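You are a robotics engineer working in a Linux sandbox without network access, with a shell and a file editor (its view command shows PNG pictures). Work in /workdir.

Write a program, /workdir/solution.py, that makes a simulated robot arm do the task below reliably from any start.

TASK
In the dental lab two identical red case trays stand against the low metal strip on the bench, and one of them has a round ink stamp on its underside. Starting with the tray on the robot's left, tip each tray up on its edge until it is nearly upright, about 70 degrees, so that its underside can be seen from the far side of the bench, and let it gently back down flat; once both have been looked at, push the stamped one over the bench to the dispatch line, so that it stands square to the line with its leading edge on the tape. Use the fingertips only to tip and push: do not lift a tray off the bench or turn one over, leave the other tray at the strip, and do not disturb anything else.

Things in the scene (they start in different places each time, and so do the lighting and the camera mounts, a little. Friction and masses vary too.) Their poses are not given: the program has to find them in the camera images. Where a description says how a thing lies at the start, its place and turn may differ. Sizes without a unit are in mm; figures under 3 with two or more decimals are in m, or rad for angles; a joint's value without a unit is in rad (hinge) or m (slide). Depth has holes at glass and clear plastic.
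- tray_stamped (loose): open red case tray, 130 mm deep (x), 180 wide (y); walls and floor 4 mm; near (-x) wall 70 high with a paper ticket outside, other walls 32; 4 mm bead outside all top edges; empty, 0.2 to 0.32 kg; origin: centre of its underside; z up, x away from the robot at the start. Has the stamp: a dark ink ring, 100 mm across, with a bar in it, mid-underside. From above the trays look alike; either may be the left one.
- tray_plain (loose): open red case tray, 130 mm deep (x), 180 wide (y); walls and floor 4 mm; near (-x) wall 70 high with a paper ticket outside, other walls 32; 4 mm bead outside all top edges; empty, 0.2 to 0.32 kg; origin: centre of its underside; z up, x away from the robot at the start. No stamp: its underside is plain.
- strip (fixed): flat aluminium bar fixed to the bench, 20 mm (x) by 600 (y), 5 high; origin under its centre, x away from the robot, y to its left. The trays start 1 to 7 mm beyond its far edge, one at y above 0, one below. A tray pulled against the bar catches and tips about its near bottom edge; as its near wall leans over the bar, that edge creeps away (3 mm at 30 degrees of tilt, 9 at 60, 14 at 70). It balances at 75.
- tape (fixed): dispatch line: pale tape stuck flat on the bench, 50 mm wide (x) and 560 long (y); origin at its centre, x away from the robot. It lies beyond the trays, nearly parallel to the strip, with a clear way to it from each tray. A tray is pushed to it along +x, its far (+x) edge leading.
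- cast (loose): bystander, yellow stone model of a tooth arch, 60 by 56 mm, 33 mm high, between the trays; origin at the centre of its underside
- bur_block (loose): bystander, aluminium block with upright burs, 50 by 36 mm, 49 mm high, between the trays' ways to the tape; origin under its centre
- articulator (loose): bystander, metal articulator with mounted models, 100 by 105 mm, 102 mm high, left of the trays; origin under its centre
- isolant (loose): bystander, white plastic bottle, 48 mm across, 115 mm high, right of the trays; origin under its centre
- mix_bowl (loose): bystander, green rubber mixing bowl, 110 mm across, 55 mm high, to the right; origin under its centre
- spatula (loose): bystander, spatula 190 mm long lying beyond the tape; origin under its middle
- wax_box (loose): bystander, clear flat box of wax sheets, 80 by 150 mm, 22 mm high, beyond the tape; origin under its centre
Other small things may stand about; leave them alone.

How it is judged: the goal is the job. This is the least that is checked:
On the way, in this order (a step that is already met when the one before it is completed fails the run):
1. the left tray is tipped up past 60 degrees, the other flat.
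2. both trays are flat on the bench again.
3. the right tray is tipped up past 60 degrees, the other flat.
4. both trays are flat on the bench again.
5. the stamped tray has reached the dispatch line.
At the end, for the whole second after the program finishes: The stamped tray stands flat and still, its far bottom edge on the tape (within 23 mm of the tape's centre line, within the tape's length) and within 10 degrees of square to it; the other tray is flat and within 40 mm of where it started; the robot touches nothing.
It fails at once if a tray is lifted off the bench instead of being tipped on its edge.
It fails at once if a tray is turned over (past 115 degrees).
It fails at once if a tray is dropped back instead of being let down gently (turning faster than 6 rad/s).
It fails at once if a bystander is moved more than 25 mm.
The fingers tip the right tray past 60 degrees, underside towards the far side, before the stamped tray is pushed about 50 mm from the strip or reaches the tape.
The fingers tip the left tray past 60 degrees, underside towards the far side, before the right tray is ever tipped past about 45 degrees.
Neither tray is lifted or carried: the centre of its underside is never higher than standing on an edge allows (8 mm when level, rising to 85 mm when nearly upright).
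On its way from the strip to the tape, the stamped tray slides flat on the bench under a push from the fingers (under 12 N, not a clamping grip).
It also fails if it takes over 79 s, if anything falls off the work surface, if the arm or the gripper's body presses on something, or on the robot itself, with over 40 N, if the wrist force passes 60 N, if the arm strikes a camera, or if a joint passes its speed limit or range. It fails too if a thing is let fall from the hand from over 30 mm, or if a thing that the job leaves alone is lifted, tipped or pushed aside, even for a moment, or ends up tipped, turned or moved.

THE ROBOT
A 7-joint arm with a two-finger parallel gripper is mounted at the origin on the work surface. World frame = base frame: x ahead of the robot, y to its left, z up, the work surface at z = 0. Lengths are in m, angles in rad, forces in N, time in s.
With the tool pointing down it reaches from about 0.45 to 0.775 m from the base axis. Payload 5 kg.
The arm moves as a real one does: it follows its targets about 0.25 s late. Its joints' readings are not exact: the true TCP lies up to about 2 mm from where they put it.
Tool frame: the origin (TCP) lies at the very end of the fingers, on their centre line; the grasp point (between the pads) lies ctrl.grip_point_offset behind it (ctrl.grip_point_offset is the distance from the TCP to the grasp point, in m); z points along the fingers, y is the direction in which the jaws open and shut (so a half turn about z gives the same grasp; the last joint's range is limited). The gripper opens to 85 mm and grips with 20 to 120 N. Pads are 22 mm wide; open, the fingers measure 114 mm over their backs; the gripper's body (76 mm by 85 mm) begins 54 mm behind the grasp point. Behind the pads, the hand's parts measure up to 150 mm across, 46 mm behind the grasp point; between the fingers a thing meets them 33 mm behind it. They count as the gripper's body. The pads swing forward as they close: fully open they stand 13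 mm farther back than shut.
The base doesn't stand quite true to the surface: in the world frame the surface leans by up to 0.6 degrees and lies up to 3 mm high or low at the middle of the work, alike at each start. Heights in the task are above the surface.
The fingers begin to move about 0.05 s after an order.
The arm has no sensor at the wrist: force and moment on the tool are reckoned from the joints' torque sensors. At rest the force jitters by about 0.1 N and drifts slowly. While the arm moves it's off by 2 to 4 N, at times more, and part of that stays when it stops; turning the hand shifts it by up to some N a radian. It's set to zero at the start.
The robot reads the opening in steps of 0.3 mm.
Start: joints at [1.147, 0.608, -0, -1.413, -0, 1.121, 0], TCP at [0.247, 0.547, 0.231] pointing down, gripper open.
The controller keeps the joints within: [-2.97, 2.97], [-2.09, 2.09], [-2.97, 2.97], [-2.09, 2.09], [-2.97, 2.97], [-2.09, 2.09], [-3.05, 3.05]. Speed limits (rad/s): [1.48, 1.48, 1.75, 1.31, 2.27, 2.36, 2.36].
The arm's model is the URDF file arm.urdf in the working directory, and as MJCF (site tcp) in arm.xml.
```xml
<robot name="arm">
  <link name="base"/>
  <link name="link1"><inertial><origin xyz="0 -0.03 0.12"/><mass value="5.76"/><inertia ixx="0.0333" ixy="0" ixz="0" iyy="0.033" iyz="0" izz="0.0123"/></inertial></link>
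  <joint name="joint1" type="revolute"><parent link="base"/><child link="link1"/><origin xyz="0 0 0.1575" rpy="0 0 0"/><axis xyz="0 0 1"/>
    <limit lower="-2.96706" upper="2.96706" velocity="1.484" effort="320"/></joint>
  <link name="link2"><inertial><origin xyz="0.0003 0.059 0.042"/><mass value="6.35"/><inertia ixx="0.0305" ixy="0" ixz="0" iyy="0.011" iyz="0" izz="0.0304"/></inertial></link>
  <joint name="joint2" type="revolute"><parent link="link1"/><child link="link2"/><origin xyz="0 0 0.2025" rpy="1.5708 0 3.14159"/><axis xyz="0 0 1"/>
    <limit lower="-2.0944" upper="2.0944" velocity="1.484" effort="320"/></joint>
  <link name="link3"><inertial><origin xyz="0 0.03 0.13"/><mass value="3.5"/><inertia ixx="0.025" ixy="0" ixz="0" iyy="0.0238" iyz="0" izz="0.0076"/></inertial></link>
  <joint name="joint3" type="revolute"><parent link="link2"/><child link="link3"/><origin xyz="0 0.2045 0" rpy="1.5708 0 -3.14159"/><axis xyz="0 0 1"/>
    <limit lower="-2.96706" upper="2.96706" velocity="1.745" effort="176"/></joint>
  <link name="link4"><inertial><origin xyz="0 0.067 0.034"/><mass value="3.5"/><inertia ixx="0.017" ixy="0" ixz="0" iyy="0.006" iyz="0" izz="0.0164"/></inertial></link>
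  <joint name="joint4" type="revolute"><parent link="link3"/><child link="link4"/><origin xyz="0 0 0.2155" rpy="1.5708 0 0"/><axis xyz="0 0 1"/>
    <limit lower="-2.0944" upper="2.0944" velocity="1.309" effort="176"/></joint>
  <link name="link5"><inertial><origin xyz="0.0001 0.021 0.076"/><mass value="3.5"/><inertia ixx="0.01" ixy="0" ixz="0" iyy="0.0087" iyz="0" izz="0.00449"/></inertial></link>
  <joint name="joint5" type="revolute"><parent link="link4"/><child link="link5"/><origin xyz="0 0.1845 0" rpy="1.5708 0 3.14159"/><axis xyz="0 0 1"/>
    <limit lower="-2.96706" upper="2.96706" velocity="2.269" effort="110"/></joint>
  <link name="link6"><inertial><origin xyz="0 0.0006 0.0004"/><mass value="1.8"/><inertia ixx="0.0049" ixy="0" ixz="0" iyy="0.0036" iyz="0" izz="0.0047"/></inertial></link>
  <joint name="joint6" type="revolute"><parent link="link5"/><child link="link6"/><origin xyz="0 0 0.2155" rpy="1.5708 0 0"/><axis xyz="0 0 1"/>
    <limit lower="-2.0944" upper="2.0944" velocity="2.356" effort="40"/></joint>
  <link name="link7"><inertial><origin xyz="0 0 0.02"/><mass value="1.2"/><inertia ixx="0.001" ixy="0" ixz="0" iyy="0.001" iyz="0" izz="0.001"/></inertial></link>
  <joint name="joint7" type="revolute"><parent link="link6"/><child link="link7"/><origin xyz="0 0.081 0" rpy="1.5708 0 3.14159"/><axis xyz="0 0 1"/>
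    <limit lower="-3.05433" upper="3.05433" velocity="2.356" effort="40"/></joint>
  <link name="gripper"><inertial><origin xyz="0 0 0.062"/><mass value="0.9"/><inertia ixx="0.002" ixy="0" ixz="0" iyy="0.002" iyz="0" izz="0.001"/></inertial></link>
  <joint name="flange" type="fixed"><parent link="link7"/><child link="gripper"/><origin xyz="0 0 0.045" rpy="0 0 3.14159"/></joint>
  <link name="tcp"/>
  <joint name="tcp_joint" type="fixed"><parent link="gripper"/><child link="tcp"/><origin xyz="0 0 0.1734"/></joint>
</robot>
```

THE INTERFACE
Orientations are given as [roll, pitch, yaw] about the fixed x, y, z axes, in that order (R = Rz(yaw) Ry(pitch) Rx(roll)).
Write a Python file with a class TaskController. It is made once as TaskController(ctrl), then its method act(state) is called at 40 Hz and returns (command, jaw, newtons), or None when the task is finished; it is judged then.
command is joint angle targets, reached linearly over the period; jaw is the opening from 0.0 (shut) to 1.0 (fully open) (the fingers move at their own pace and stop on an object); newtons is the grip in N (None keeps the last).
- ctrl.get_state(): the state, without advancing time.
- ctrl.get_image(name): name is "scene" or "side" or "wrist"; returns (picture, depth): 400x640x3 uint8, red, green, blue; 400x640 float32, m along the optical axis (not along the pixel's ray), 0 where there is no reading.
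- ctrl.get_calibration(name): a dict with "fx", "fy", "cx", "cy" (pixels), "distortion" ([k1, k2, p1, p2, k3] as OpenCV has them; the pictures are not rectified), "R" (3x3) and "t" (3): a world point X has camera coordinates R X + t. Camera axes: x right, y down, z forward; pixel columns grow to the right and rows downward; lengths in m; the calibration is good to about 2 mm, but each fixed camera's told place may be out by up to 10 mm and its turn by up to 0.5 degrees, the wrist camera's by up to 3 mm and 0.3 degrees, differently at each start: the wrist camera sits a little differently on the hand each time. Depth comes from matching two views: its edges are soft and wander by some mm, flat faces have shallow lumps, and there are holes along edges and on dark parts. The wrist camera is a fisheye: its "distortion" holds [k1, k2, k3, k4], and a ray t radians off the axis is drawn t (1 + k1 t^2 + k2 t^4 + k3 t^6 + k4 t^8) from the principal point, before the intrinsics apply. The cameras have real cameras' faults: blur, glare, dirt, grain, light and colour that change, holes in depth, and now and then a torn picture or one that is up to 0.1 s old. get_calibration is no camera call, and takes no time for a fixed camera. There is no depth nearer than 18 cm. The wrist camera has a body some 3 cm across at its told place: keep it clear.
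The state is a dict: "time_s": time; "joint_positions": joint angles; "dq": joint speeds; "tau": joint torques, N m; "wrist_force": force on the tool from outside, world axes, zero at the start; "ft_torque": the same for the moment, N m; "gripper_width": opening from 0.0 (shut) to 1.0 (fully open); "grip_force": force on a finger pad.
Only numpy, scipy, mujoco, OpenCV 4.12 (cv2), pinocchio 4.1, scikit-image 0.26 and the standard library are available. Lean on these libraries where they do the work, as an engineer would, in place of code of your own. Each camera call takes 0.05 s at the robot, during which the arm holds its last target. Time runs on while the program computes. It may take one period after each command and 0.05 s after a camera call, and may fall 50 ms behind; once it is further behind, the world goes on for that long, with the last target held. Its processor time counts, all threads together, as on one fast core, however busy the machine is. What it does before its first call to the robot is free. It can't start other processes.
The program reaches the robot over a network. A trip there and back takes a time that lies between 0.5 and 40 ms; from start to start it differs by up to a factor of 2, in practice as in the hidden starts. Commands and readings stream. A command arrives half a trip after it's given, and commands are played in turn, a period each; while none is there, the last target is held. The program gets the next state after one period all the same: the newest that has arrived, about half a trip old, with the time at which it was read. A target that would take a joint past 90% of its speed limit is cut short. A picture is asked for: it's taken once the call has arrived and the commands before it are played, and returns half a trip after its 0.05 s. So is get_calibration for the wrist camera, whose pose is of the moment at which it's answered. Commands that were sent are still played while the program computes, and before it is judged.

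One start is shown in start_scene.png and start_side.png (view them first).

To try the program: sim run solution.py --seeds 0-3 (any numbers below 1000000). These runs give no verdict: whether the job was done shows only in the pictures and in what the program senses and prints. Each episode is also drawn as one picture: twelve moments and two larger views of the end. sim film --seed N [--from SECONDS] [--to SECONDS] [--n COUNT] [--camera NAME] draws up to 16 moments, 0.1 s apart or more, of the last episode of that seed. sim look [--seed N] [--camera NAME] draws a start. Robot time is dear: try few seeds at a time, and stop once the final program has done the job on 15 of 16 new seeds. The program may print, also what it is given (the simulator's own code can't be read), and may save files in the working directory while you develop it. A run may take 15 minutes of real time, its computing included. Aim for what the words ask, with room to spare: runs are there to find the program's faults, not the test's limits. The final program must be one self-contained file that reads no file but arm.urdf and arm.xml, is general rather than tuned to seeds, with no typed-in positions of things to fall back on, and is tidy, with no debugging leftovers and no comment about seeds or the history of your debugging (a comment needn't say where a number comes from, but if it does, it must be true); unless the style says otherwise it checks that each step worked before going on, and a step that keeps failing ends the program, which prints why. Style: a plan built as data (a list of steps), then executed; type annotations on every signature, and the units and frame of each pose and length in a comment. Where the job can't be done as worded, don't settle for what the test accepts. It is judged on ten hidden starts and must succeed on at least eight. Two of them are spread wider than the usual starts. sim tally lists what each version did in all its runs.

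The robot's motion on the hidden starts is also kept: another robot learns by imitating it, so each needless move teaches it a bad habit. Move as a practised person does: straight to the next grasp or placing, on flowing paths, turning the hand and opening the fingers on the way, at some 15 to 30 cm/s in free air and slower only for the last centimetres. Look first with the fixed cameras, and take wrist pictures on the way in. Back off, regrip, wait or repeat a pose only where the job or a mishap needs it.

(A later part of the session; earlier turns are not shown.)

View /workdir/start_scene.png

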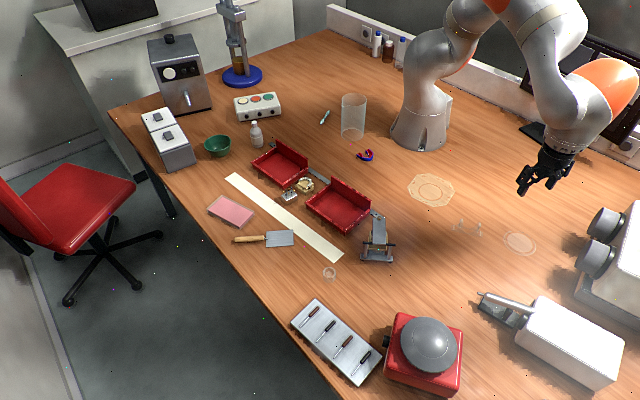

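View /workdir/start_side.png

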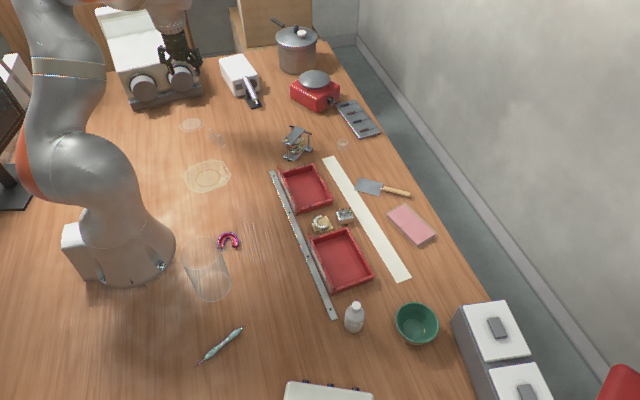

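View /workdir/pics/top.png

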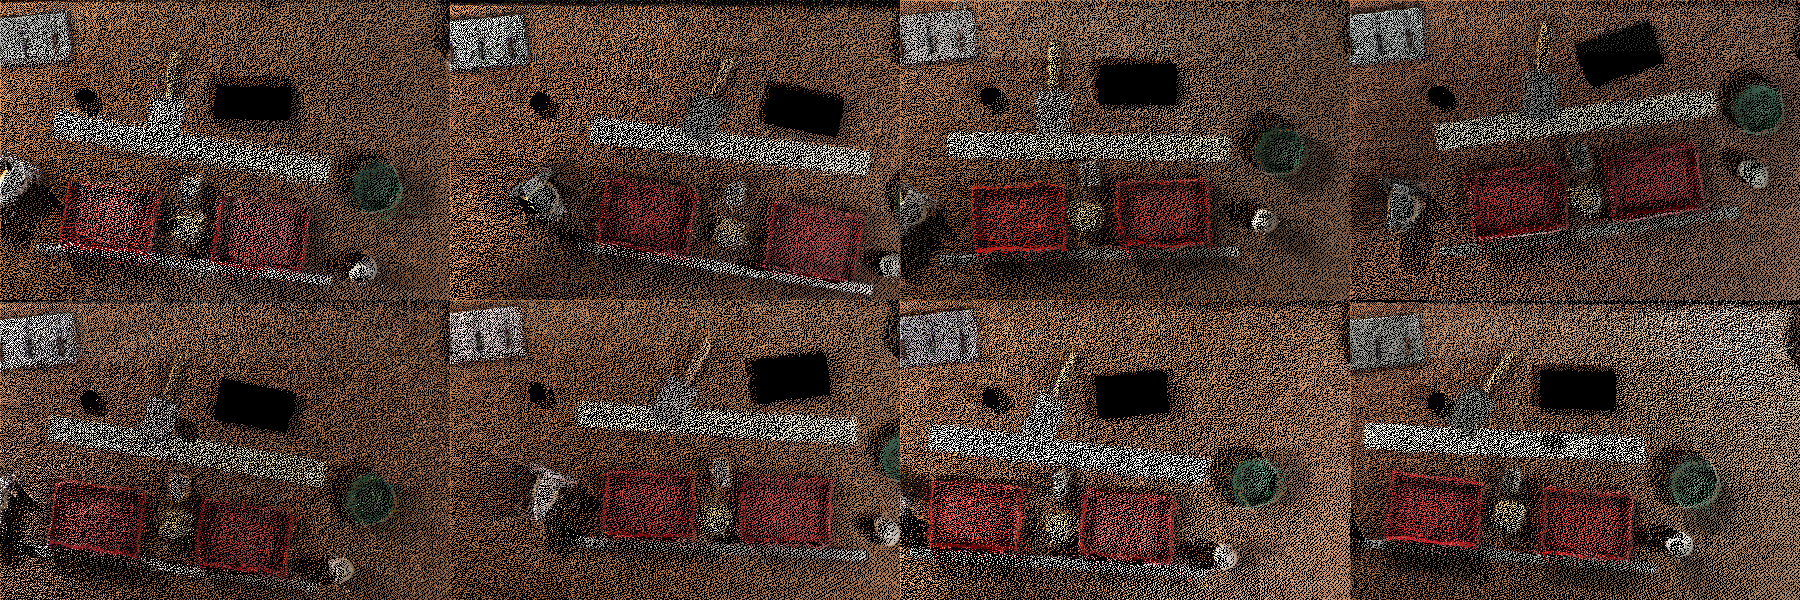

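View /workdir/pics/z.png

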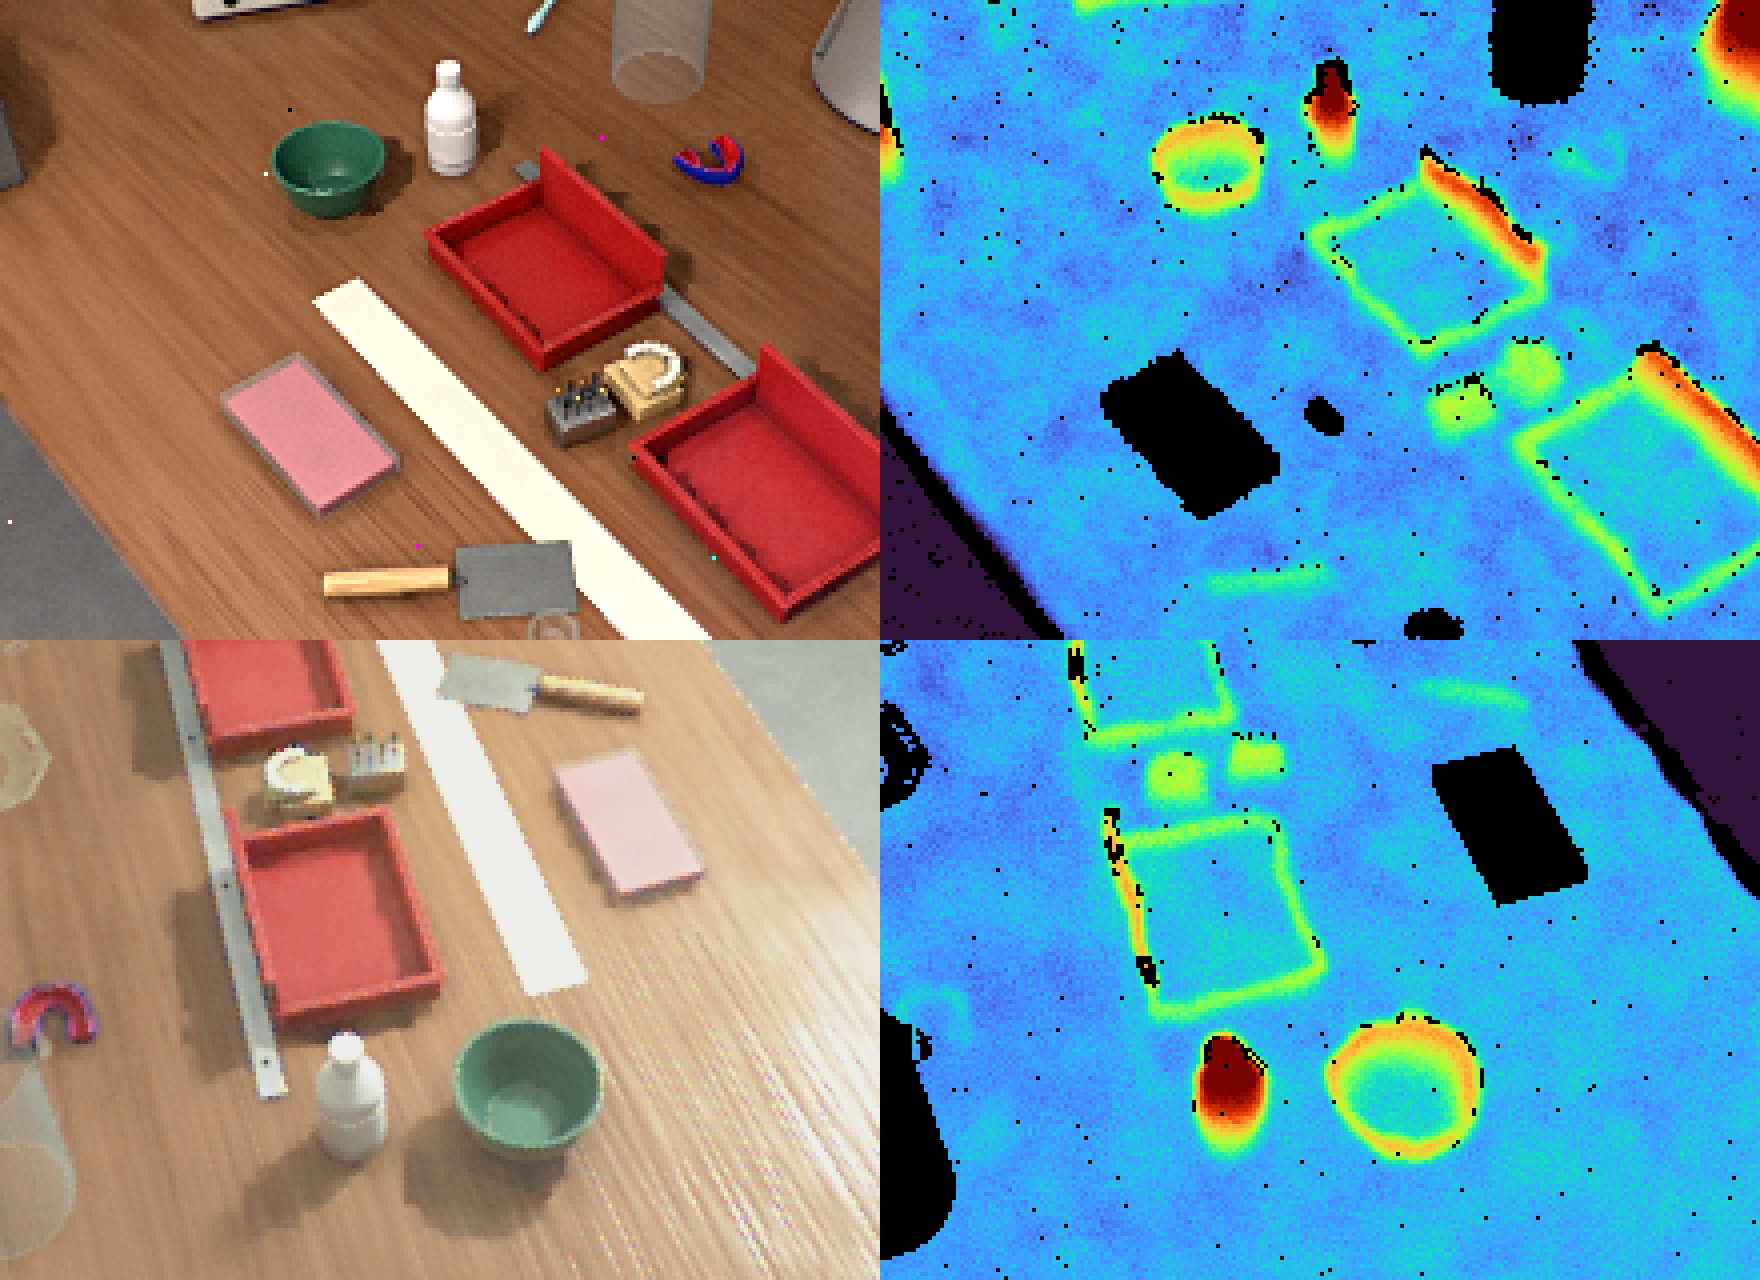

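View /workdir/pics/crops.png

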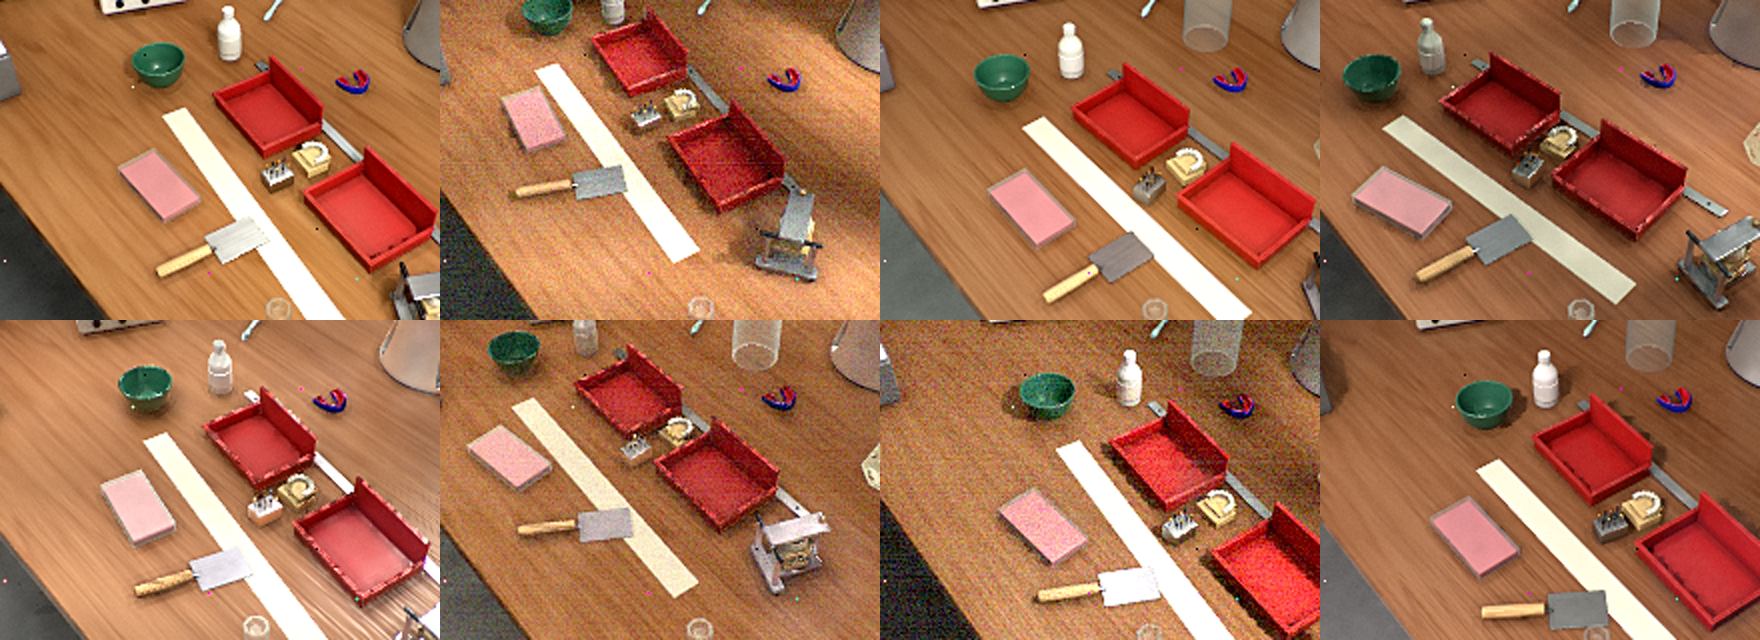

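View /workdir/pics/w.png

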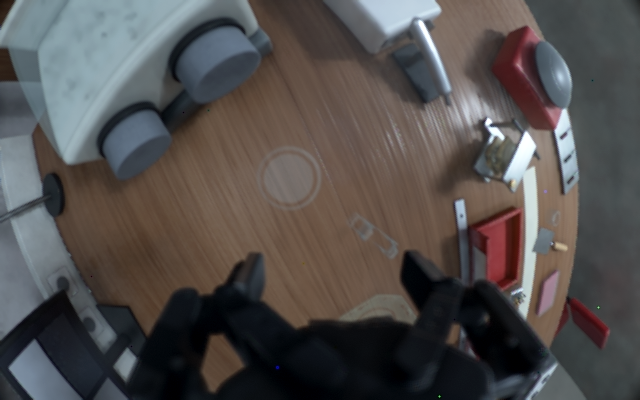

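```bash
cd /workdir; cat > dev/mech.py <<'E'
import mujoco, numpy as np, itertools
def model(mu,muf):
    b=lambda p,s:f'<geom type="box" pos="{p[0]} {p[1]} {p[2]}" size="{s[0]} {s[1]} {s[2]}" density="1250"/>'
    g=b((0,0,.002),(.065,.09,.002))+b((-.063,0,.035),(.002,.09,.035))+b((.063,0,.016),(.002,.09,.016))+b((0,.088,.016),(.065,.002,.016))+b((0,-.088,.016),(.065,.002,.016))+b((-.067,0,.068),(.002,.09,.002))+b((.067,0,.03),(.002,.09,.002))
    return mujoco.MjModel.from_xml_string(f'''<mujoco><option timestep="0.001" cone="elliptic" impratio="10" integrator="implicitfast"/><default><geom friction="{mu}" solref="0.005 1"/></default><worldbody><geom type="plane" size="1 1 1"/>
<geom type="box" pos="-.01 0 .0025" size=".01 .3 .0025"/><body pos=".069 0 0"><freejoint/>{g}</body>
<body gravcomp="1"><joint name="x" type="slide" axis="1 0 0" damping="400" armature="2"/><joint name="z" type="slide" axis="0 0 1" damping="400" armature="2"/>
<geom type="box" pos=".011 .046 .02" size=".011 .004 .02" priority="1" friction="{muf}"/><geom type="box" pos=".011 -.046 .02" size=".011 .004 .02" priority="1" friction="{muf}"/></body></worldbody>
<actuator><position joint="x" kp="20000"/><position joint="z" kp="20000"/></actuator></mujoco>''')
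def pt(th,s,e): return np.array([e-s*np.sin(th)+.004*np.cos(th), s*np.cos(th)+.004*np.sin(th)])
def run(mu,muf,mode,s=.055,dx=0,top=70,T=2.2,ds=0):
    m=model(mu,muf);d=mujoco.MjData(m);top=np.radians(top)
    sm=lambda n:(lambda u:u*u*(3-2*u))(np.linspace(0,1,n))
    P=[np.array([.02-.016*u,s]) for u in sm(500)]+[pt(t,s-ds*t/top,.005*np.tan(t)) for t in top*sm(2000)]
    P+=[P[-1]]*500;n=len(P)
    e=(lambda t:.005*np.tan(t)) if mode=='retrace' else (lambda t:.005*np.tan(top)) if mode=='pivot' else (lambda t:.005*np.tan(top)*np.interp(np.degrees(t),[0,25,55,70],[0,.17,1,1]))
    P+=[pt(t,s-ds*t/top,e(t)) for t in top*(1-sm(int(T*1000)))];P+=[P[-1]+[.015*u,0] for u in sm(600)]
    d.qpos[7:]=P[0]+[dx,0];L=[]
    for p in P:
        d.ctrl[:]=p+[dx,0];mujoco.mj_step(m,d);R=d.xmat[1].reshape(3,3);ed=d.xpos[1]-.065*R[:,0]
        L.append([np.degrees(np.arctan2(R[2,0],R[0,0])),abs(d.qvel[4]),ed[0]*1e3,ed[2]*1e3,(np.array([d.qpos[7],0,d.qpos[8]])-ed)@R[:,2]*1e3])
    L=np.array(L);k=n+L[n:,1].argmax()
    return f'top {L[n,0]:.1f} edge {L[n,2]:.1f},{L[n,3]:.1f} wup {L[:n,1].max():.1f} wdown {L[k,1]:.1f}@{L[k,0]:.0f} smax {L[:,4].max():.0f} end {L[-1,0]:.0f} {L[-1,2]:.1f}'
if __name__=='__main__':
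  for mode,ds in (('retrace',0),('pivot',0),('mix',0),('retrace',.004)):
    for mu,muf,dx in itertools.product((.25,.5,.9),(.6,1.2),(-.003,.003)): print(mode,ds,mu,muf,dx,run(mu,muf,mode,dx=dx,ds=ds))
E
python3 dev/mech.py
```

```text
retrace 0 0.25 0.6 -0.003 top 71.3 edge 14.3,0.1 wup 1.0 wdown 4.4@14 smax 64 end 0 -0.0
retrace 0 0.25 0.6 0.003 top 68.4 edge 12.6,-0.0 wup 1.0 wdown 3.8@17 smax 57 end 0 0.0
retrace 0 0.25 1.2 -0.003 top 71.3 edge 13.8,0.3 wup 0.9 wdown 4.1@5 smax 62 end 0 0.0
retrace 0 0.25 1.2 0.003 top 68.4 edge 12.6,-0.0 wup 1.0 wdown 2.5@12 smax 55 end 0 0.0
retrace 0 0.5 0.6 -0.003 top 71.3 edge 11.1,1.2 wup 0.9 wdown 3.4@1 smax 61 end 0 5.0
retrace 0 0.5 0.6 0.003 top 68.3 edge 12.3,0.1 wup 1.0 wdown 3.1@1 smax 58 end 0 2.7
retrace 0 0.5 1.2 -0.003 top 71.3 edge 11.4,1.1 wup 0.9 wdown 1.5@0 smax 61 end 0 9.5
retrace 0 0.5 1.2 0.003 top 68.3 edge 12.3,0.1 wup 1.0 wdown 1.8@0 smax 57 end 0 8.9
retrace 0 0.9 0.6 -0.003 top 71.3 edge 5.5,3.1 wup 0.9 wdown 0.9@37 smax 56 end 0 2.8
retrace 0 0.9 0.6 0.003 top 68.4 edge 6.0,2.6 wup 1.0 wdown 0.9@31 smax 55 end 0 3.1
retrace 0 0.9 1.2 -0.003 top 71.3 edge 9.5,1.8 wup 0.9 wdown 0.8@36 smax 60 end 0 8.7
retrace 0 0.9 1.2 0.003 top 68.3 edge 11.3,0.5 wup 1.0 wdown 0.9@39 smax 57 end 0 10.9
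pivot 0 0.25 0.6 -0.003 top 71.3 edge 14.3,0.1 wup 1.0 wdown 5.2@9 smax 58 end 0 0.0
pivot 0 0.25 0.6 0.003 top 68.4 edge 12.6,-0.0 wup 1.0 wdown 4.7@14 smax 55 end 0 0.0
pivot 0 0.25 1.2 -0.003 top 71.3 edge 13.8,0.3 wup 0.9 wdown 5.0@0 smax 58 end 0 0.0
pivot 0 0.25 1.2 0.003 top 68.4 edge 12.6,-0.0 wup 1.0 wdown 3.9@9 smax 55 end 0 0.1
pivot 0 0.5 0.6 -0.003 top 71.3 edge 11.1,1.2 wup 0.9 wdown 3.2@1 smax 56 end 0 3.6
pivot 0 0.5 0.6 0.003 top 68.3 edge 12.3,0.1 wup 1.0 wdown 3.6@1 smax 55 end 0 1.0
pivot 0 0.5 1.2 -0.003 top 71.3 edge 11.4,1.1 wup 0.9 wdown 0.8@35 smax 56 end 0 11.0
pivot 0 0.5 1.2 0.003 top 68.3 edge 12.3,0.1 wup 1.0 wdown 4.1@3 smax 55 end 0 0.0
pivot 0 0.9 0.6 -0.003 top 71.3 edge 5.5,3.1 wup 0.9 wdown 1.1@19 smax 56 end 0 0.0
pivot 0 0.9 0.6 0.003 top 68.4 edge 6.0,2.6 wup 1.0 wdown 1.3@16 smax 55 end 0 0.0
pivot 0 0.9 1.2 -0.003 top 71.3 edge 9.5,1.8 wup 0.9 wdown 2.3@0 smax 56 end 0 3.3
pivot 0 0.9 1.2 0.003 top 68.3 edge 11.3,0.5 wup 1.0 wdown 4.8@2 smax 55 end 0 0.1
mix 0 0.25 0.6 -0.003 top 71.3 edge 14.3,0.1 wup 1.0 wdown 3.2@18 smax 59 end 0 -0.0
mix 0 0.25 0.6 0.003 top 68.4 edge 12.6,-0.0 wup 1.0 wdown 1.7@27 smax 55 end 0 0.0
mix 0 0.25 1.2 -0.003 top 71.3 edge 13.8,0.3 wup 0.9 wdown 3.2@7 smax 58 end 0 -0.0
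mix 0 0.25 1.2 0.003 top 68.4 edge 12.6,-0.0 wup 1.0 wdown 1.2@29 smax 55 end 0 0.0
mix 0 0.5 0.6 -0.003 top 71.3 edge 11.1,1.2 wup 0.9 wdown 3.4@0 smax 59 end 0 2.7
mix 0 0.5 0.6 0.003 top 68.3 edge 12.3,0.1 wup 1.0 wdown 3.3@1 smax 56 end 0 0.1
mix 0 0.5 1.2 -0.003 top 71.3 edge 11.4,1.1 wup 0.9 wdown 1.8@0 smax 58 end 0 5.6
mix 0 0.5 1.2 0.003 top 68.3 edge 12.3,0.1 wup 1.0 wdown 1.6@3 smax 55 end 0 0.0
mix 0 0.9 0.6 -0.003 top 71.3 edge 5.5,3.1 wup 0.9 wdown 0.9@53 smax 56 end 0 2.6
mix 0 0.9 0.6 0.003 top 68.4 edge 6.0,2.6 wup 1.0 wdown 1.0@47 smax 55 end 0 0.1
mix 0 0.9 1.2 -0.003 top 71.3 edge 9.5,1.8 wup 0.9 wdown 0.8@45 smax 57 end 0 5.4
mix 0 0.9 1.2 0.003 top 68.3 edge 11.3,0.5 wup 1.0 wdown 0.8@36 smax 55 end 0 6.2
retrace 0.004 0.25 0.6 -0.003 top 71.4 edge 14.7,0.1 wup 0.9 wdown 4.4@13 smax 61 end 0 -0.0
retrace 0.004 0.25 0.6 0.003 top 68.2 edge 12.5,-0.0 wup 1.0 wdown 2.4@24 smax 55 end 0 0.0
retrace 0.004 0.25 1.2 -0.003 top 71.4 edge 14.7,0.1 wup 0.9 wdown 4.0@5 smax 59 end 0 -0.0
retrace 0.004 0.25 1.2 0.003 top 68.2 edge 12.5,-0.0 wup 1.0 wdown 1.2@34 smax 55 end 0 0.0
retrace 0.004 0.5 0.6 -0.003 top 71.4 edge 13.1,0.6 wup 0.9 wdown 3.0@2 smax 60 end 0 7.1
retrace 0.004 0.5 0.6 0.003 top 68.1 edge 12.3,0.0 wup 1.0 wdown 3.0@1 smax 56 end 0 2.6
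retrace 0.004 0.5 1.2 -0.003 top 71.4 edge 13.4,0.5 wup 1.0 wdown 1.6@0 smax 60 end 0 11.2
retrace 0.004 0.5 1.2 0.003 top 68.1 edge 12.4,0.0 wup 1.0 wdown 2.3@1 smax 55 end 0 0.0
retrace 0.004 0.9 0.6 -0.003 top 71.4 edge 6.1,3.0 wup 0.9 wdown 0.9@44 smax 55 end 0 3.9
retrace 0.004 0.9 0.6 0.003 top 68.2 edge 6.0,2.6 wup 1.0 wdown 1.0@25 smax 55 end 0 -0.0
retrace 0.004 0.9 1.2 -0.003 top 71.4 edge 11.8,1.0 wup 1.0 wdown 0.7@6 smax 59 end 0 11.4
retrace 0.004 0.9 1.2 0.003 top 68.1 edge 11.5,0.4 wup 1.1 wdown 0.9@37 smax 55 end 0 9.6
```

```bash
cd /workdir; cat > dev/mech2.py <<'E'
from mech import *
from multiprocessing import Pool
def run2(a):
    mu,muf,dx,(s0,st,s1,a1,a0)=a
    m=model(mu,muf);d=mujoco.MjData(m);top=np.radians(70+dx*480)
    sm=lambda n:(lambda u:u*u*(3-2*u))(np.linspace(0,1,n))
    P=[np.array([.02-.016*u,s0]) for u in sm(500)]+[pt(t,s0+(st-s0)*t/top,.005*np.tan(t)) for t in top*sm(2000)]
    P+=[P[-1]]*500;n=len(P)
    P+=[pt(t,np.interp(np.degrees(t),[a0,a1],[s1,st]),.005*np.tan(t)) for t in top*(1-sm(2200))];P+=[P[-1]+[.015*u,0] for u in sm(600)]
    d.qpos[7:]=P[0]+[dx,0];L=[]
    for p in P:
        d.ctrl[:]=p+[dx,0];mujoco.mj_step(m,d);R=d.xmat[1].reshape(3,3);ed=d.xpos[1]-.065*R[:,0]
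        L.append([np.degrees(np.arctan2(R[2,0],R[0,0])),abs(d.qvel[4]),ed[0]*1e3,ed[2]*1e3,(np.array([d.qpos[7],0,d.qpos[8]])-ed)@R[:,2]*1e3])
    L=np.array(L)
    return L[:,0].max(),L[n:,1].max(),L[:,3].max(),L[:,4].max(),L[-1,2]
with Pool(4) as p:
  for prm in [(54,50,58,68,40),(54,50,60,68,35),(54,50,60,60,30),(54,48,60,68,35),(56,48,60,62,30),(56,48,58,62,30),(50,50,60,62,30)]:
    A=[(a,b,c,prm) for a in(.2,.35,.5,.7,.9) for b in(.5,.8,1.2) for c in(-.003,0,.003)]
    r=np.array(p.map(run2,A));print(prm,'max tilt,w,edge z,s,end',r.max(0).round(1),'mean',r.mean(0).round(1),A[r[:,1].argmax()][:3])
E
python3 dev/mech2.py
cat > dev/probe2.py <<'E'
import numpy as np, pickle, time, mujoco
from scipy.spatial.transform import Rotation as Ro
class TaskController:
    def __init__(s, ctrl):
        s.c=ctrl; s.m=mujoco.MjModel.from_xml_path('arm.xml'); s.d=mujoco.MjData(s.m); s.g=s.go()
    def ik(s,q,p,yaw):
        R=Ro.from_euler('xyz',[0,np.pi,yaw]).as_matrix();J=np.zeros((6,7));q=q.copy()
        for _ in range(30):
            s.d.qpos[:]=q;mujoco.mj_kinematics(s.m,s.d);mujoco.mj_comPos(s.m,s.d);mujoco.mj_jacSite(s.m,s.d,J[:3],J[3:],0);J[:,2]=0
            e=np.r_[p-s.d.site_xpos[0],Ro.from_matrix(R@s.d.site_xmat[0].reshape(3,3).T).as_rotvec()]
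            q+=.5*np.linalg.pinv(J)@e
        return q
    def go(s):
        q=s.st['joint_positions'];out=[]
        s.d.qpos[:]=q;mujoco.mj_kinematics(s.m,s.d);print(s.d.site_xmat[0].reshape(3,3).round(2))
        def snap():
            t=s.c.get_state()['time_s']
            d={n:(s.c.get_image(n), s.c.get_calibration(n)) for n in ('scene','side','wrist')};d['st']=s.c.get_state();out.append(d);print('snap',d['st']['time_s']-t)
        snap()
        for p in([.48,.2,.17],[.48,-.15,.12]):
            q1=s.ik(np.r_[0,q[1:]],np.array(p),0)
            for u in np.r_[np.linspace(0,1,70),np.ones(20)]: yield (q+(q1-q)*u*u*(3-2*u),.6,20)
            q=q1;snap();print(q.round(3),(s.st['joint_positions']-q).round(4),s.st['gripper_width'])
        pickle.dump(out,open('/workdir/data/w_%d.pkl'%time.time_ns(),'wb'))
    def act(s, st):
        s.st=st; return next(s.g,None)
E
sim run dev/probe2.py --seeds 2-3
python3 - <<'E'
import pickle,glob,cv2,numpy as np
cv2.imwrite('/workdir/pics/w.png',np.vstack([np.hstack([d['wrist'][0][0] for d in pickle.load(open(f,'rb'))[1:]]) for f in glob.glob('/workdir/data/w_*')])[...,::-1])
E
```

View /workdir/pics/w.png

```text
(54, 50, 58, 68, 40) max tilt,w,edge z,s,end [0.0e+00 0.0e+00 0.0e+00 5.8e+04 4.0e+00] mean [0.0e+00 0.0e+00 0.0e+00 5.8e+04 4.0e+00] (0.35, 0.5, 0.003)
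(54, 50, 60, 68, 35) max tilt,w,edge z,s,end [0.e+00 0.e+00 0.e+00 6.e+04 4.e+00] mean [0.e+00 0.e+00 0.e+00 6.e+04 4.e+00] (0.5, 0.5, 0.003)
(54, 50, 60, 60, 30) max tilt,w,edge z,s,end [0.e+00 0.e+00 0.e+00 6.e+04 4.e+00] mean [0.e+00 0.e+00 0.e+00 6.e+04 4.e+00] (0.2, 0.5, 0)
(54, 48, 60, 68, 35) max tilt,w,edge z,s,end [0.e+00 0.e+00 0.e+00 6.e+04 4.e+00] mean [0.e+00 0.e+00 0.e+00 6.e+04 4.e+00] (0.5, 0.5, 0.003)
(56, 48, 60, 62, 30) max tilt,w,edge z,s,end [0.e+00 0.e+00 0.e+00 6.e+04 4.e+00] mean [0.e+00 0.e+00 0.e+00 6.e+04 4.e+00] (0.2, 0.5, 0)
(56, 48, 58, 62, 30) max tilt,w,edge z,s,end [0.0e+00 0.0e+00 0.0e+00 5.8e+04 4.0e+00] mean [0.0e+00 0.0e+00 0.0e+00 5.8e+04 4.0e+00] (0.9, 0.5, 0)
(50, 50, 60, 62, 30) max tilt,w,edge z,s,end [0.e+00 0.e+00 0.e+00 6.e+04 4.e+00] mean [0.e+00 0.e+00 0.e+00 6.e+04 4.e+00] (0.9, 0.5, 0)
seed 2: ran (6.73 s)
  peaks (forces smoothed over 0.04 s; joint_speed as a share of its limit): {'wrist_N': 1.53, 'joint_speed': 0.89}
  printed:
    [[ 0.41  0.91 -0.  ]
     [ 0.91 -0.41 -0.  ]
     [-0.    0.   -1.  ]]
    snap 0.2917
    snap 0.3083
    [ 0.395  0.526  0.    -1.732 -0.     0.883 -2.747] [ 0.0019  0.0002 -0.      0.0008 -0.      0.0006  0.007 ] 0.6001756440281031
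    snap 0.3167
    [-0.303  0.579  0.    -1.811 -0.     0.752 -3.444] [ 1.100e-02 -8.000e-04 -1.000e-04  1.300e-03  0.000e+00  2.100e-03
      3.919e-01] 0.6001756440281031
seed 3: ran (6.72 s)
  peaks (forces smoothed over 0.04 s; joint_speed as a share of its limit): {'wrist_N': 1.31, 'joint_speed': 0.89}
  printed:
    [[ 0.41  0.91 -0.  ]
     [ 0.91 -0.41 -0.  ]
     [-0.   -0.   -1.  ]]
    snap 0.2833
    snap 0.3083999999999998
    [ 0.395  0.526 -0.    -1.732 -0.     0.883  3.536] [ 2.880e-02  3.100e-03 -1.000e-04  1.230e-02 -0.000e+00  9.200e-03
     -4.917e-01] 0.6001756440281031
    snap 0.3083
    [-0.303  0.579 -0.    -1.811 -0.     0.752  2.839] [ 0.0016 -0.0001 -0.      0.0002  0.      0.0003  0.0016] 0.6001756440281031
seed 2 drawn, picture: /workdir/pics/film_10_2.png
seed 3 drawn, picture: /workdir/pics/film_10_3.png
2 run
```

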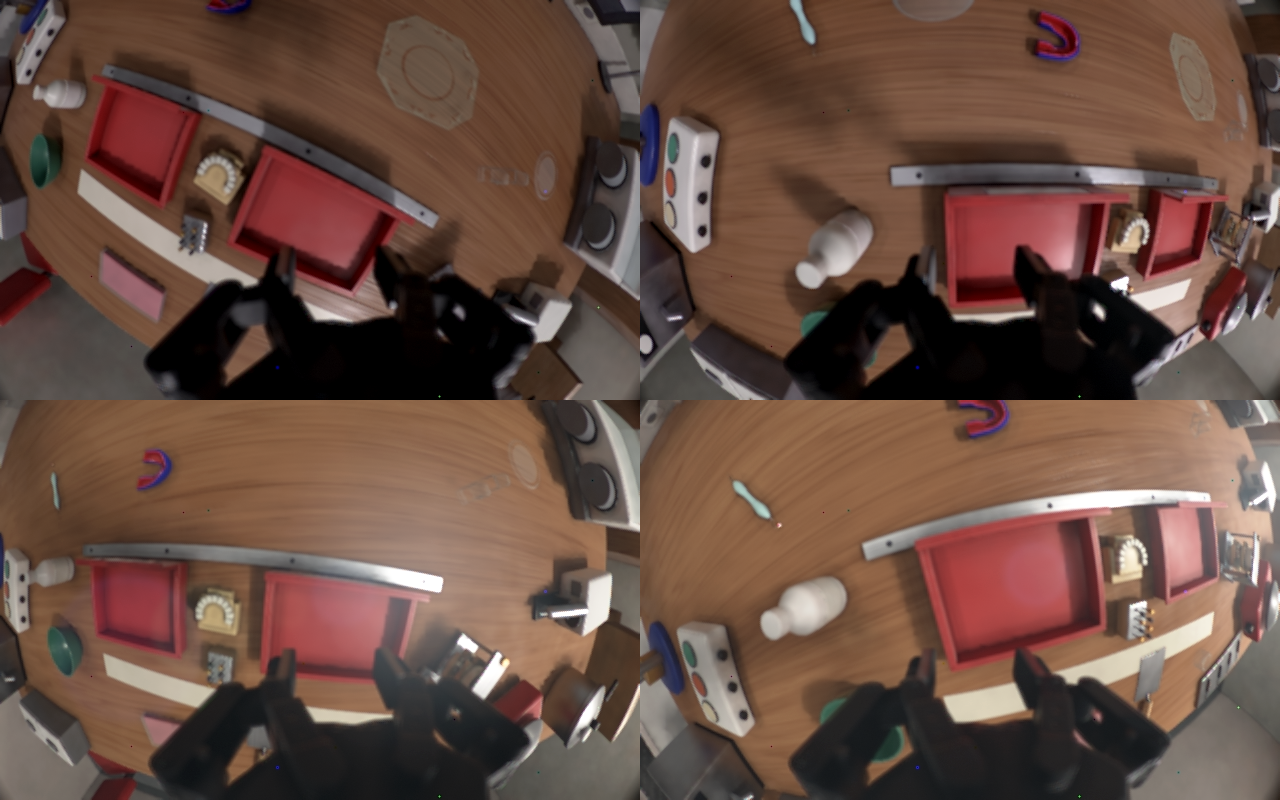

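```bash
cd /workdir; sed -i 's/^    m=model(mu,muf);d=mujoco.MjData(m);top=np.radians(70+dx/    s0,st,s1=s0\/1e3,st\/1e3,s1\/1e3;m=model(mu,muf);d=mujoco.MjData(m);top=np.radians(70+dx/' dev/mech2.py; python3 dev/mech2.py
cat > dev/a_see.py <<'E'
"""Tip two case trays to find the stamped one, then push that one to the dispatch line.

Units: metres, radians, seconds and newtons, unless a comment says otherwise.
Frames:
  world  the robot's base frame.
  bench  the world as one fixed camera has it, levelled so that the bench is at z = 0.
         It may be a centimetre or two out, so it serves for approaches and relative measures.
  tray   origin at the middle of the near bottom edge (the heel), x to the far wall, z up the walls.
  tape   origin at the tape's centre, x away from the robot, y along the tape.
"""
from __future__ import annotations

import itertools
from dataclasses import dataclass, field, replace
from typing import Any, Callable, Generator, Iterator, Optional, Sequence

import cv2
import mujoco
import numpy as np
from scipy import ndimage
from scipy.interpolate import BSpline
from scipy.spatial.transform import Rotation

cv2.setNumThreads(1)

Array = np.ndarray
Command = tuple[Array, float, float]  # joint targets (rad), jaw opening (0..1), grip (N)

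SIDES = ("left", "right")
FIXED_CAMERAS = ("scene", "side")

# Sizes of things, m.
TRAY_DEPTH, TRAY_WIDTH, WALL = 0.130, 0.180, 0.004
TRAY_BOXES = np.array([  # the tray's outer shape as (low, high) box corners, m, tray frame
    [[0.000, -0.090, 0.000], [0.130, 0.090, 0.032]],   # body
    [[0.000, -0.094, 0.028], [0.134, 0.094, 0.032]],   # bead of the low walls
    [[0.000, -0.090, 0.000], [0.004, 0.090, 0.070]],   # near wall
    [[-0.004, -0.094, 0.066], [0.000, 0.094, 0.070]],  # its bead
])
STRIP_HEIGHT, STRIP_GAP = 0.005, 0.004  # the gap is the mean one from strip to heel
TAPE_WIDTH, TAPE_LENGTH = 0.050, 0.560
STAMP_RADIUS = 0.050


class StepFailed(Exception):
    """A step did not do what it should; the text says why."""


# ---------------------------------------------------------------- geometry and cameras

@dataclass(frozen=True)
class Pose:
    """A tray's or the tape's frame in the world or a bench frame: origin in m, angles in rad."""
    x: float
    y: float
    z: float
    yaw: float
    tilt: float = 0.0  # about the frame's own y axis; positive raises the far edge

    def vector(self) -> Array:
        return np.array([self.x, self.y, self.z, self.yaw, self.tilt])

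    def rotation(self) -> Array:
        return Rotation.from_euler("yz", [-self.tilt, self.yaw]).as_matrix()

    def outward(self, points: Any) -> Array:
        """Points (m) in this frame -> parent frame."""
        return np.asarray(points) @ self.rotation().T + self.vector()[:3]

    def inward(self, points: Any) -> Array:
        """Points (m) in the parent frame -> this frame."""
        return (np.asarray(points) - self.vector()[:3]) @ self.rotation()

    def compose(self, child: Pose) -> Pose:
        """A pose given in this level frame -> parent frame."""
        return Pose(*self.outward(child.vector()[:3]), self.yaw + child.yaw, child.tilt)

    def relative(self, other: Pose) -> Pose:
        """A pose given in the parent frame -> this level frame."""
        return Pose(*self.inward(other.vector()[:3]), other.yaw - self.yaw, other.tilt)


def mean_pose(poses: Sequence[Pose]) -> Pose:
    return Pose(*np.mean([pose.vector() for pose in poses], axis=0))


def plane_grid(xs: Array, ys: Array) -> Array:
    """Points (m) on a frame's z = 0 plane, indexed [x, y]."""
    x, y = np.meshgrid(xs, ys, indexing="ij")
    return np.stack([x, y, np.zeros_like(x)], axis=-1)


class Camera:
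    """A lens and its pose: centre in m, in the world frame or, once levelled, its bench frame."""

    def __init__(self, told: dict[str, Any]) -> None:
        self.matrix = np.array([[told["fx"], 0, told["cx"]], [0, told["fy"], told["cy"]], [0, 0, 1]])
        self.distortion = np.asarray(told["distortion"], float)
        self.rotation = np.asarray(told["R"], float)
        self.centre = -self.rotation.T @ np.asarray(told["t"], float)

    def project(self, points: Array) -> Array:
        """Points (m) -> pixels (column, row)."""
        local = ((points - self.centre) @ self.rotation.T).reshape(-1, 1, 3)
        lens = cv2.fisheye if len(self.distortion) == 4 else cv2
        pixels, _ = lens.projectPoints(local, np.zeros(3), np.zeros(3), self.matrix, self.distortion)
        return pixels.reshape(*points.shape[:-1], 2)

    def unproject(self, depth: Array, rows: Array, columns: Array) -> Array:
        """Points (m) at those of a fixed camera's pixels that have a depth reading."""
        pixels = np.stack([columns, rows], axis=-1).reshape(-1, 1, 2).astype(float)
        rays = cv2.undistortPoints(pixels, self.matrix, self.distortion).reshape(-1, 2)
        z = depth[rows, columns].reshape(-1, 1)
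        return (np.hstack([rays * z, z]) @ self.rotation + self.centre)[z[:, 0] > 0]

    def level(self, depth: Array) -> None:
        """Correct a fixed camera's lean and height so that the bench lies at z = 0."""
        points = self.unproject(depth, *np.mgrid[0:depth.shape[0]:5, 0:depth.shape[1]:5])
        points = points[in_work_area(points) & (np.abs(points[:, 2]) < 0.04)]
        if len(points) < 200:
            raise StepFailed("the bench is not in the depth picture")
        design = np.column_stack([points[:, :2], np.ones(len(points))])
        keep = np.ones(len(points), bool)
        for band in (0.012, 0.006, 0.005):  # m from the plane
            plane = np.linalg.lstsq(design[keep], points[keep, 2], rcond=None)[0]
            keep = np.abs(design @ plane - points[:, 2]) < band
        turn = Rotation.from_rotvec([-plane[1], plane[0], 0.0]).as_matrix()
        self.centre[2] = -np.mean((points[keep] - self.centre) @ turn[2])
        self.rotation = self.rotation @ turn.T


def in_work_area(points: Array) -> Array:
    """Which points (m, world or bench frame) lie in front of the robot and about within reach."""
    radius = np.hypot(points[..., 0], points[..., 1])
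    return (points[..., 0] > 0.2) & (radius > 0.3) & (radius < 0.85)


def sample(image: Array, pixels: Array) -> Array:
    """Bilinear samples of an image at a 2-D array of (column, row) pixels."""
    return cv2.remap(np.asarray(image, np.float32), pixels.astype(np.float32), None,
                     cv2.INTER_LINEAR, borderMode=cv2.BORDER_REPLICATE)


# ---------------------------------------------------------------- finding the trays

def redness(picture: Array) -> Array:
    """Near 0 on wood and greys and above 0.2 on red plastic, whatever the shading."""
    red, green, blue = cv2.split(picture.astype(np.float32))
    return (red - 2 * green + np.minimum(blue, green + 10)) / (red + green + blue + 30)


def box_edge_samples(boxes: Array, spacing: float) -> tuple[Array, Array]:
    """Points (m, the boxes' frame) along all long box edges, and the edges' directions."""
    points, directions = [], []
    for box, axis in itertools.product(boxes, range(3)):
        spans = [box[:, 0], box[:, 1], box[:, 2]]
        spans[axis] = np.arange(box[0, axis] + spacing, box[1, axis] - spacing / 2, spacing)
        for point in itertools.product(*spans):
            points.append(point)
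            directions.append(np.eye(3)[axis])
    return np.array(points), np.array(directions)


EDGE_POINTS, EDGE_DIRECTIONS = box_edge_samples(TRAY_BOXES, 0.006)  # m, tray frame


def sees_tray(eye: Array, points: Array) -> Array:
    """Which sight lines from the eye through the points (m, tray frame) meet the tray."""
    along = (TRAY_BOXES - eye)[..., None] / ((points - eye).T + 1e-12)
    return (along.min(axis=1).max(axis=1) < along.max(axis=1).min(axis=1)).any(axis=0)


def outline(eye: Array) -> tuple[Array, Array]:
    """The tray's silhouette from an eye: points and outward normals (all m, tray frame)."""
    normals = np.cross(EDGE_DIRECTIONS, EDGE_POINTS - eye)
    normals /= np.linalg.norm(normals, axis=1, keepdims=True)
    points, normals = np.vstack([EDGE_POINTS, EDGE_POINTS]), np.vstack([normals, -normals])
    for offset in (0.0002, 0.006):
        free = ~sees_tray(eye, points + offset * normals)
        points, normals = points[free], normals[free]
    return points, normals


def fit_tray(red: Array, camera: Camera, guess: Pose, slack: Sequence[float],
             reaches: Sequence[int] = (8, 5, 3, 3)) -> tuple[Pose, float]:
    """Fit the tray's silhouette to the edges of a redness image.

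    slack: how far x, y, z (m), yaw and tilt (rad) may be from the guess, which is in the camera's
    parent frame; reaches: search range of each round, pixels.
    Returns the pose and the share of the silhouette that lies on an edge.
    """
    vector, support = guess.vector(), 0.0
    stiffness = 1.0 / np.maximum(slack, 1e-6) ** 2
    for reach in reaches:
        pose = Pose(*vector)
        points, normals = outline(pose.inward(camera.centre))
        pixels = camera.project(pose.outward(points))
        across = camera.project(pose.outward(points + 1e-3 * normals)) - pixels
        across /= np.linalg.norm(across, axis=1, keepdims=True)
        offsets = np.arange(-reach - 2, reach + 2.01, 0.25)
        profiles = sample(red, pixels[:, None] + offsets[:, None] * across[:, None])
        fall = -ndimage.gaussian_filter1d(profiles, 3.0, axis=1, order=1)[:, 8:-8]
        fall *= profiles[:, 16:] < 0.6 * profiles[:, :-16]
        miss, found = offsets[8:-8][fall.argmax(axis=1)], fall.max(axis=1) > 0.005
        moved = np.stack([Pose(*(vector + step)).outward(points) for step in 1e-4 * np.eye(5)])
        jacobian = ((camera.project(moved) - pixels) * across).sum(axis=2).T / 1e-4
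        change = np.zeros(5)
        for scale in reach * np.array([1.0, 0.5, 0.25, 0.25]):
            weighted = jacobian.T * found / (1 + ((miss - jacobian @ change) / scale) ** 2) ** 2
            change = np.linalg.solve(weighted @ jacobian + np.diag(stiffness),
                                     weighted @ miss + stiffness * (guess.vector() - vector))
        vector = vector + change
        support = float(np.mean(found & (np.abs(miss - jacobian @ change) < 1.5)))
    return Pose(*vector), support


FLAT_SLACK = (0.02, 0.02, 0.0, 0.1, 0.0)  # m and rad, see fit_tray: a tray that stands flat


def find_trays(picture: Array, depth: Array, camera: Camera) -> dict[str, Pose]:
    """Both flat trays (bench frame) in a levelled fixed camera's picture."""
    red = redness(picture)
    smooth = cv2.GaussianBlur(red, (0, 0), 1.2)
    trays: list[Pose] = []
    for threshold in (0.16, 0.10, 0.25):
        count, labels, stats, _ = cv2.connectedComponentsWithStats((smooth > threshold).astype(np.uint8))
        for label in range(1, count):
            if not 500 < stats[label, cv2.CC_STAT_AREA] < 6000:
                continue
            points = camera.unproject(depth, *np.nonzero(labels == label))
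            points = points[in_work_area(points) & (np.abs(points[:, 2] - 0.035) < 0.05)]
            if len(points) < 300:
                continue
            centre, sizes, degrees = cv2.minAreaRect(points[:, :2].astype(np.float32))
            if np.abs(np.sort(sizes) - [TRAY_DEPTH, TRAY_WIDTH]).max() > 0.06:
                continue
            middle = Pose(*centre, 0.0, np.radians((degrees + 45) % 90 - 45))
            guess = middle.compose(Pose(-TRAY_DEPTH / 2, 0.0, 0.0, 0.0))
            if all(abs(tray.relative(guess).y) > TRAY_WIDTH / 2 for tray in trays):
                pose, support = fit_tray(red, camera, guess, FLAT_SLACK)
                if support > 0.6:
                    trays.append(pose)
        if len(trays) == 2:
            return dict(zip(SIDES, sorted(trays, key=lambda tray: -tray.y)))
    raise StepFailed(f"{len(trays)} trays seen instead of two")


# ---------------------------------------------------------------- finding the tape

def find_tape(picture: Array, camera: Camera, row: Pose) -> Pose:
    """The tape (bench frame): a pale band beyond the row of trays, whose mean pose is given."""
    pale = picture[..., 2].astype(np.float32)
    cell = 0.002  # m
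    half = TAPE_WIDTH / 2 / cell
    xs, ys = np.arange(TRAY_DEPTH, 0.45, cell), np.arange(-0.24, 0.241, 0.008)  # m, row frame
    view = sample(pale, camera.project(row.outward(plane_grid(xs, ys))))
    rise = ndimage.gaussian_filter1d(view, 1.5, axis=0, order=1)
    band = np.sqrt(ndimage.shift(rise, (half, 0), order=1).clip(0)
                   * ndimage.shift(-rise, (-half, 0), order=1).clip(0))
    centres = xs[band.argmax(axis=0)]
    slopes = np.linspace(-0.25, 0.25, 51)
    intercepts = centres - slopes[:, None] * ys
    agree = np.abs(intercepts - np.median(intercepts, axis=1, keepdims=True)) < 0.004
    keep = agree[agree.sum(axis=1).argmax()]
    if keep.mean() < 0.5:
        raise StepFailed("the tape is not in sight")
    slope, intercept = np.polyfit(ys[keep], centres[keep], 1)
    line = row.compose(Pose(intercept, 0.0, 0.0, -np.arctan(slope)))
    ys = np.arange(-0.42, 0.42, cell)  # m, along the line
    rows = plane_grid(np.array([-0.036, -0.014, 0.014, 0.036]), ys)
    view = sample(pale, camera.project(line.outward(rows)))
    contrast = view[1:3].min(axis=0) - view[[0, 3]].min(axis=0)
    middle = ys[ndimage.uniform_filter1d(contrast, round(TAPE_LENGTH / cell), mode="constant").argmax()]
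    return line.compose(Pose(0.0, middle, 0.0, 0.0))
E
cat > dev/t1.py <<'E'
from a_see import *
import pickle,glob,time
np.set_printoptions(precision=1,suppress=True,linewidth=200)
S=np.array([1e3,1e3,1e3,57.3,57.3])
def overlay(im,cam,poses,k=4,size=(440,330)):
    px=np.vstack([cam.project(p.outward(outline(p.inward(cam.centre))[0])) for p in poses]);c=(px.min(0)+px.max(0))/2
    M=np.array([[k,0,size[0]/2-k*c[0]],[0,k,size[1]/2-k*c[1]]]);o=cv2.warpAffine(im,M,size,flags=cv2.INTER_CUBIC)
    for p in px: cv2.circle(o,tuple(np.round(M@[*p,1]).astype(int).tolist()),1,(0,255,255),-1)
    return o
if __name__=='__main__':
  D=[pickle.load(open(f,'rb')) for f in sorted(glob.glob('data/p_*'))];R=[];O=[]
  W=[pickle.load(open(f,'rb')) for f in sorted(glob.glob('data/w_*'))]
  for i,d in enumerate(D+[w[0] for w in W]):
    r=[]
    for n in FIXED_CAMERAS:
        (im,dep),c=d[n];t=time.process_time();cam=Camera(c);c0=Camera(c);cam.level(dep);T=find_trays(im,dep,cam);row=mean_pose(list(T.values()));tp=find_tape(im,cam,row);t=time.process_time()-t
        print(n[:4],'%.2f'%t,'dz %.1f'%((cam.centre-c0.centre)[2]*1e3),*[(p.vector()*S)[[0,1,3]] for p in T.values()],'R in L',(row.relative(T['right']).vector()*S)[[0,1,3]],'tape',(row.relative(tp).vector()*S)[[0,1,3]],['%.2f'%fit_tray(redness(im),cam,p,FLAT_SLACK)[1] for p in T.values()])
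        v=sample(im,cam.project(tp.outward(plane_grid(np.arange(.06,-.06,-.001),np.arange(.3,-.3,-.001))))).astype(np.uint8)
        v[60,::6]=0
        for p in T.values():
            for e in(-.094,.094): v[85:,np.clip(int(300-1e3*tp.inward(p.outward([.23,e,0]))[1]),0,599)]=(0,0,255)
        r.append(v)
        if i in(0,1,3,4):O.append(overlay(im,cam,[T['left']]))
    R.append(np.hstack(r))
    if i>=8:
      for w in W[i-8][1:]:
        (im,dep),c=w['wrist'];cam=Camera(c)
        for s in SIDES:
            p,su=fit_tray(redness(im),cam,T[s],(.02,.02,.01,.1,0),(20,10,5,3));print('  wrist',s,p.vector()*S,su);O.append(overlay(im,cam,[p],2))
  cv2.imwrite('pics/tape.png',np.vstack(R[:8])[...,::-1]);cv2.imwrite('pics/o.png',np.vstack([np.hstack(O[i:i+4]) for i in range(0,16,4)])[...,::-1])
E
python3 dev/t1.py
```

View /workdir/pics/o.png

View /workdir/pics/tape.png

```text
(54, 50, 58, 68, 40) max tilt,w,edge z,s,end [70.1  4.2  2.9 65.6 11.4] mean [69.8  1.8  0.7 60.7  4.4] (0.35, 0.5, 0.003)
(54, 50, 60, 68, 35) max tilt,w,edge z,s,end [70.1  3.8  2.9 66.7 10.8] mean [69.8  1.6  0.7 62.2  4. ] (0.35, 0.5, 0)
(54, 50, 60, 60, 30) max tilt,w,edge z,s,end [70.1  3.6  2.9 65.9 10. ] mean [69.8  1.5  0.7 61.6  3.1] (0.35, 0.5, -0.003)
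(54, 48, 60, 68, 35) max tilt,w,edge z,s,end [70.2  3.9  2.8 66.7 11. ] mean [69.8  1.6  0.6 62.1  3.7] (0.35, 0.5, -0.003)
(56, 48, 60, 62, 30) max tilt,w,edge z,s,end [70.2  3.8  2.8 66.2 10.7] mean [69.8  1.5  0.6 61.6  2.9] (0.35, 0.5, -0.003)
(56, 48, 58, 62, 30) max tilt,w,edge z,s,end [70.2  3.7  2.8 64.2 10.8] mean [69.8  1.5  0.6 59.8  3.3] (0.35, 0.5, 0)
(50, 50, 60, 62, 30) max tilt,w,edge z,s,end [70.1  3.2  3.1 64.1  9.2] mean [69.8  1.4  1.  61.2  2.3] (0.5, 0.5, 0.003)
scen 0.05 dz 2.0 [441.4 235.2  -7.5] [403.8 -63.8  -9. ] R in L [   3.  -150.6   -0.7] tape [222.   12.   -2.2] ['0.83', '0.98']
side 0.03 dz 3.0 [446.7 239.   -7.9] [408.1 -62.3  -8.6] R in L [   2.5 -151.9   -0.3] tape [221.   12.   -2.1] ['0.79', '0.82']
scen 0.04 dz -3.5 [449.8  67.5 -10.7] [ 396.1 -264.1  -11.3] R in L [   5.3 -167.9   -0.3] tape [227.7  31.9   3.6] ['0.83', '0.86']
side 0.03 dz -2.2 [455.9  66.2  -9.7] [ 404.9 -264.9  -10.1] R in L [   3.3 -167.5   -0.2] tape [226.8  28.    2.6] ['0.84', '0.87']
Traceback (most recent call last):
  File "/workdir/dev/t1.py", line 16, in <module>
    (im,dep),c=d[n];t=time.process_time();cam=Camera(c);c0=Camera(c);cam.level(dep);T=find_trays(im,dep,cam);row=mean_pose(list(T.values()));tp=find_tape(im,cam,row);t=time.process_time()-t
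                                                                                      ~~~~~~~~~~^^^^^^^^^^^^
  File "/workdir/dev/a_see.py", line 245, in find_trays
    raise StepFailed(f"{len(trays)} trays seen instead of two")
a_see.StepFailed: 1 trays seen instead of two
```

```text
The path /workdir/pics/o.png does not exist. Please provide a valid path.
```

```text
The path /workdir/pics/tape.png does not exist. Please provide a valid path.
```

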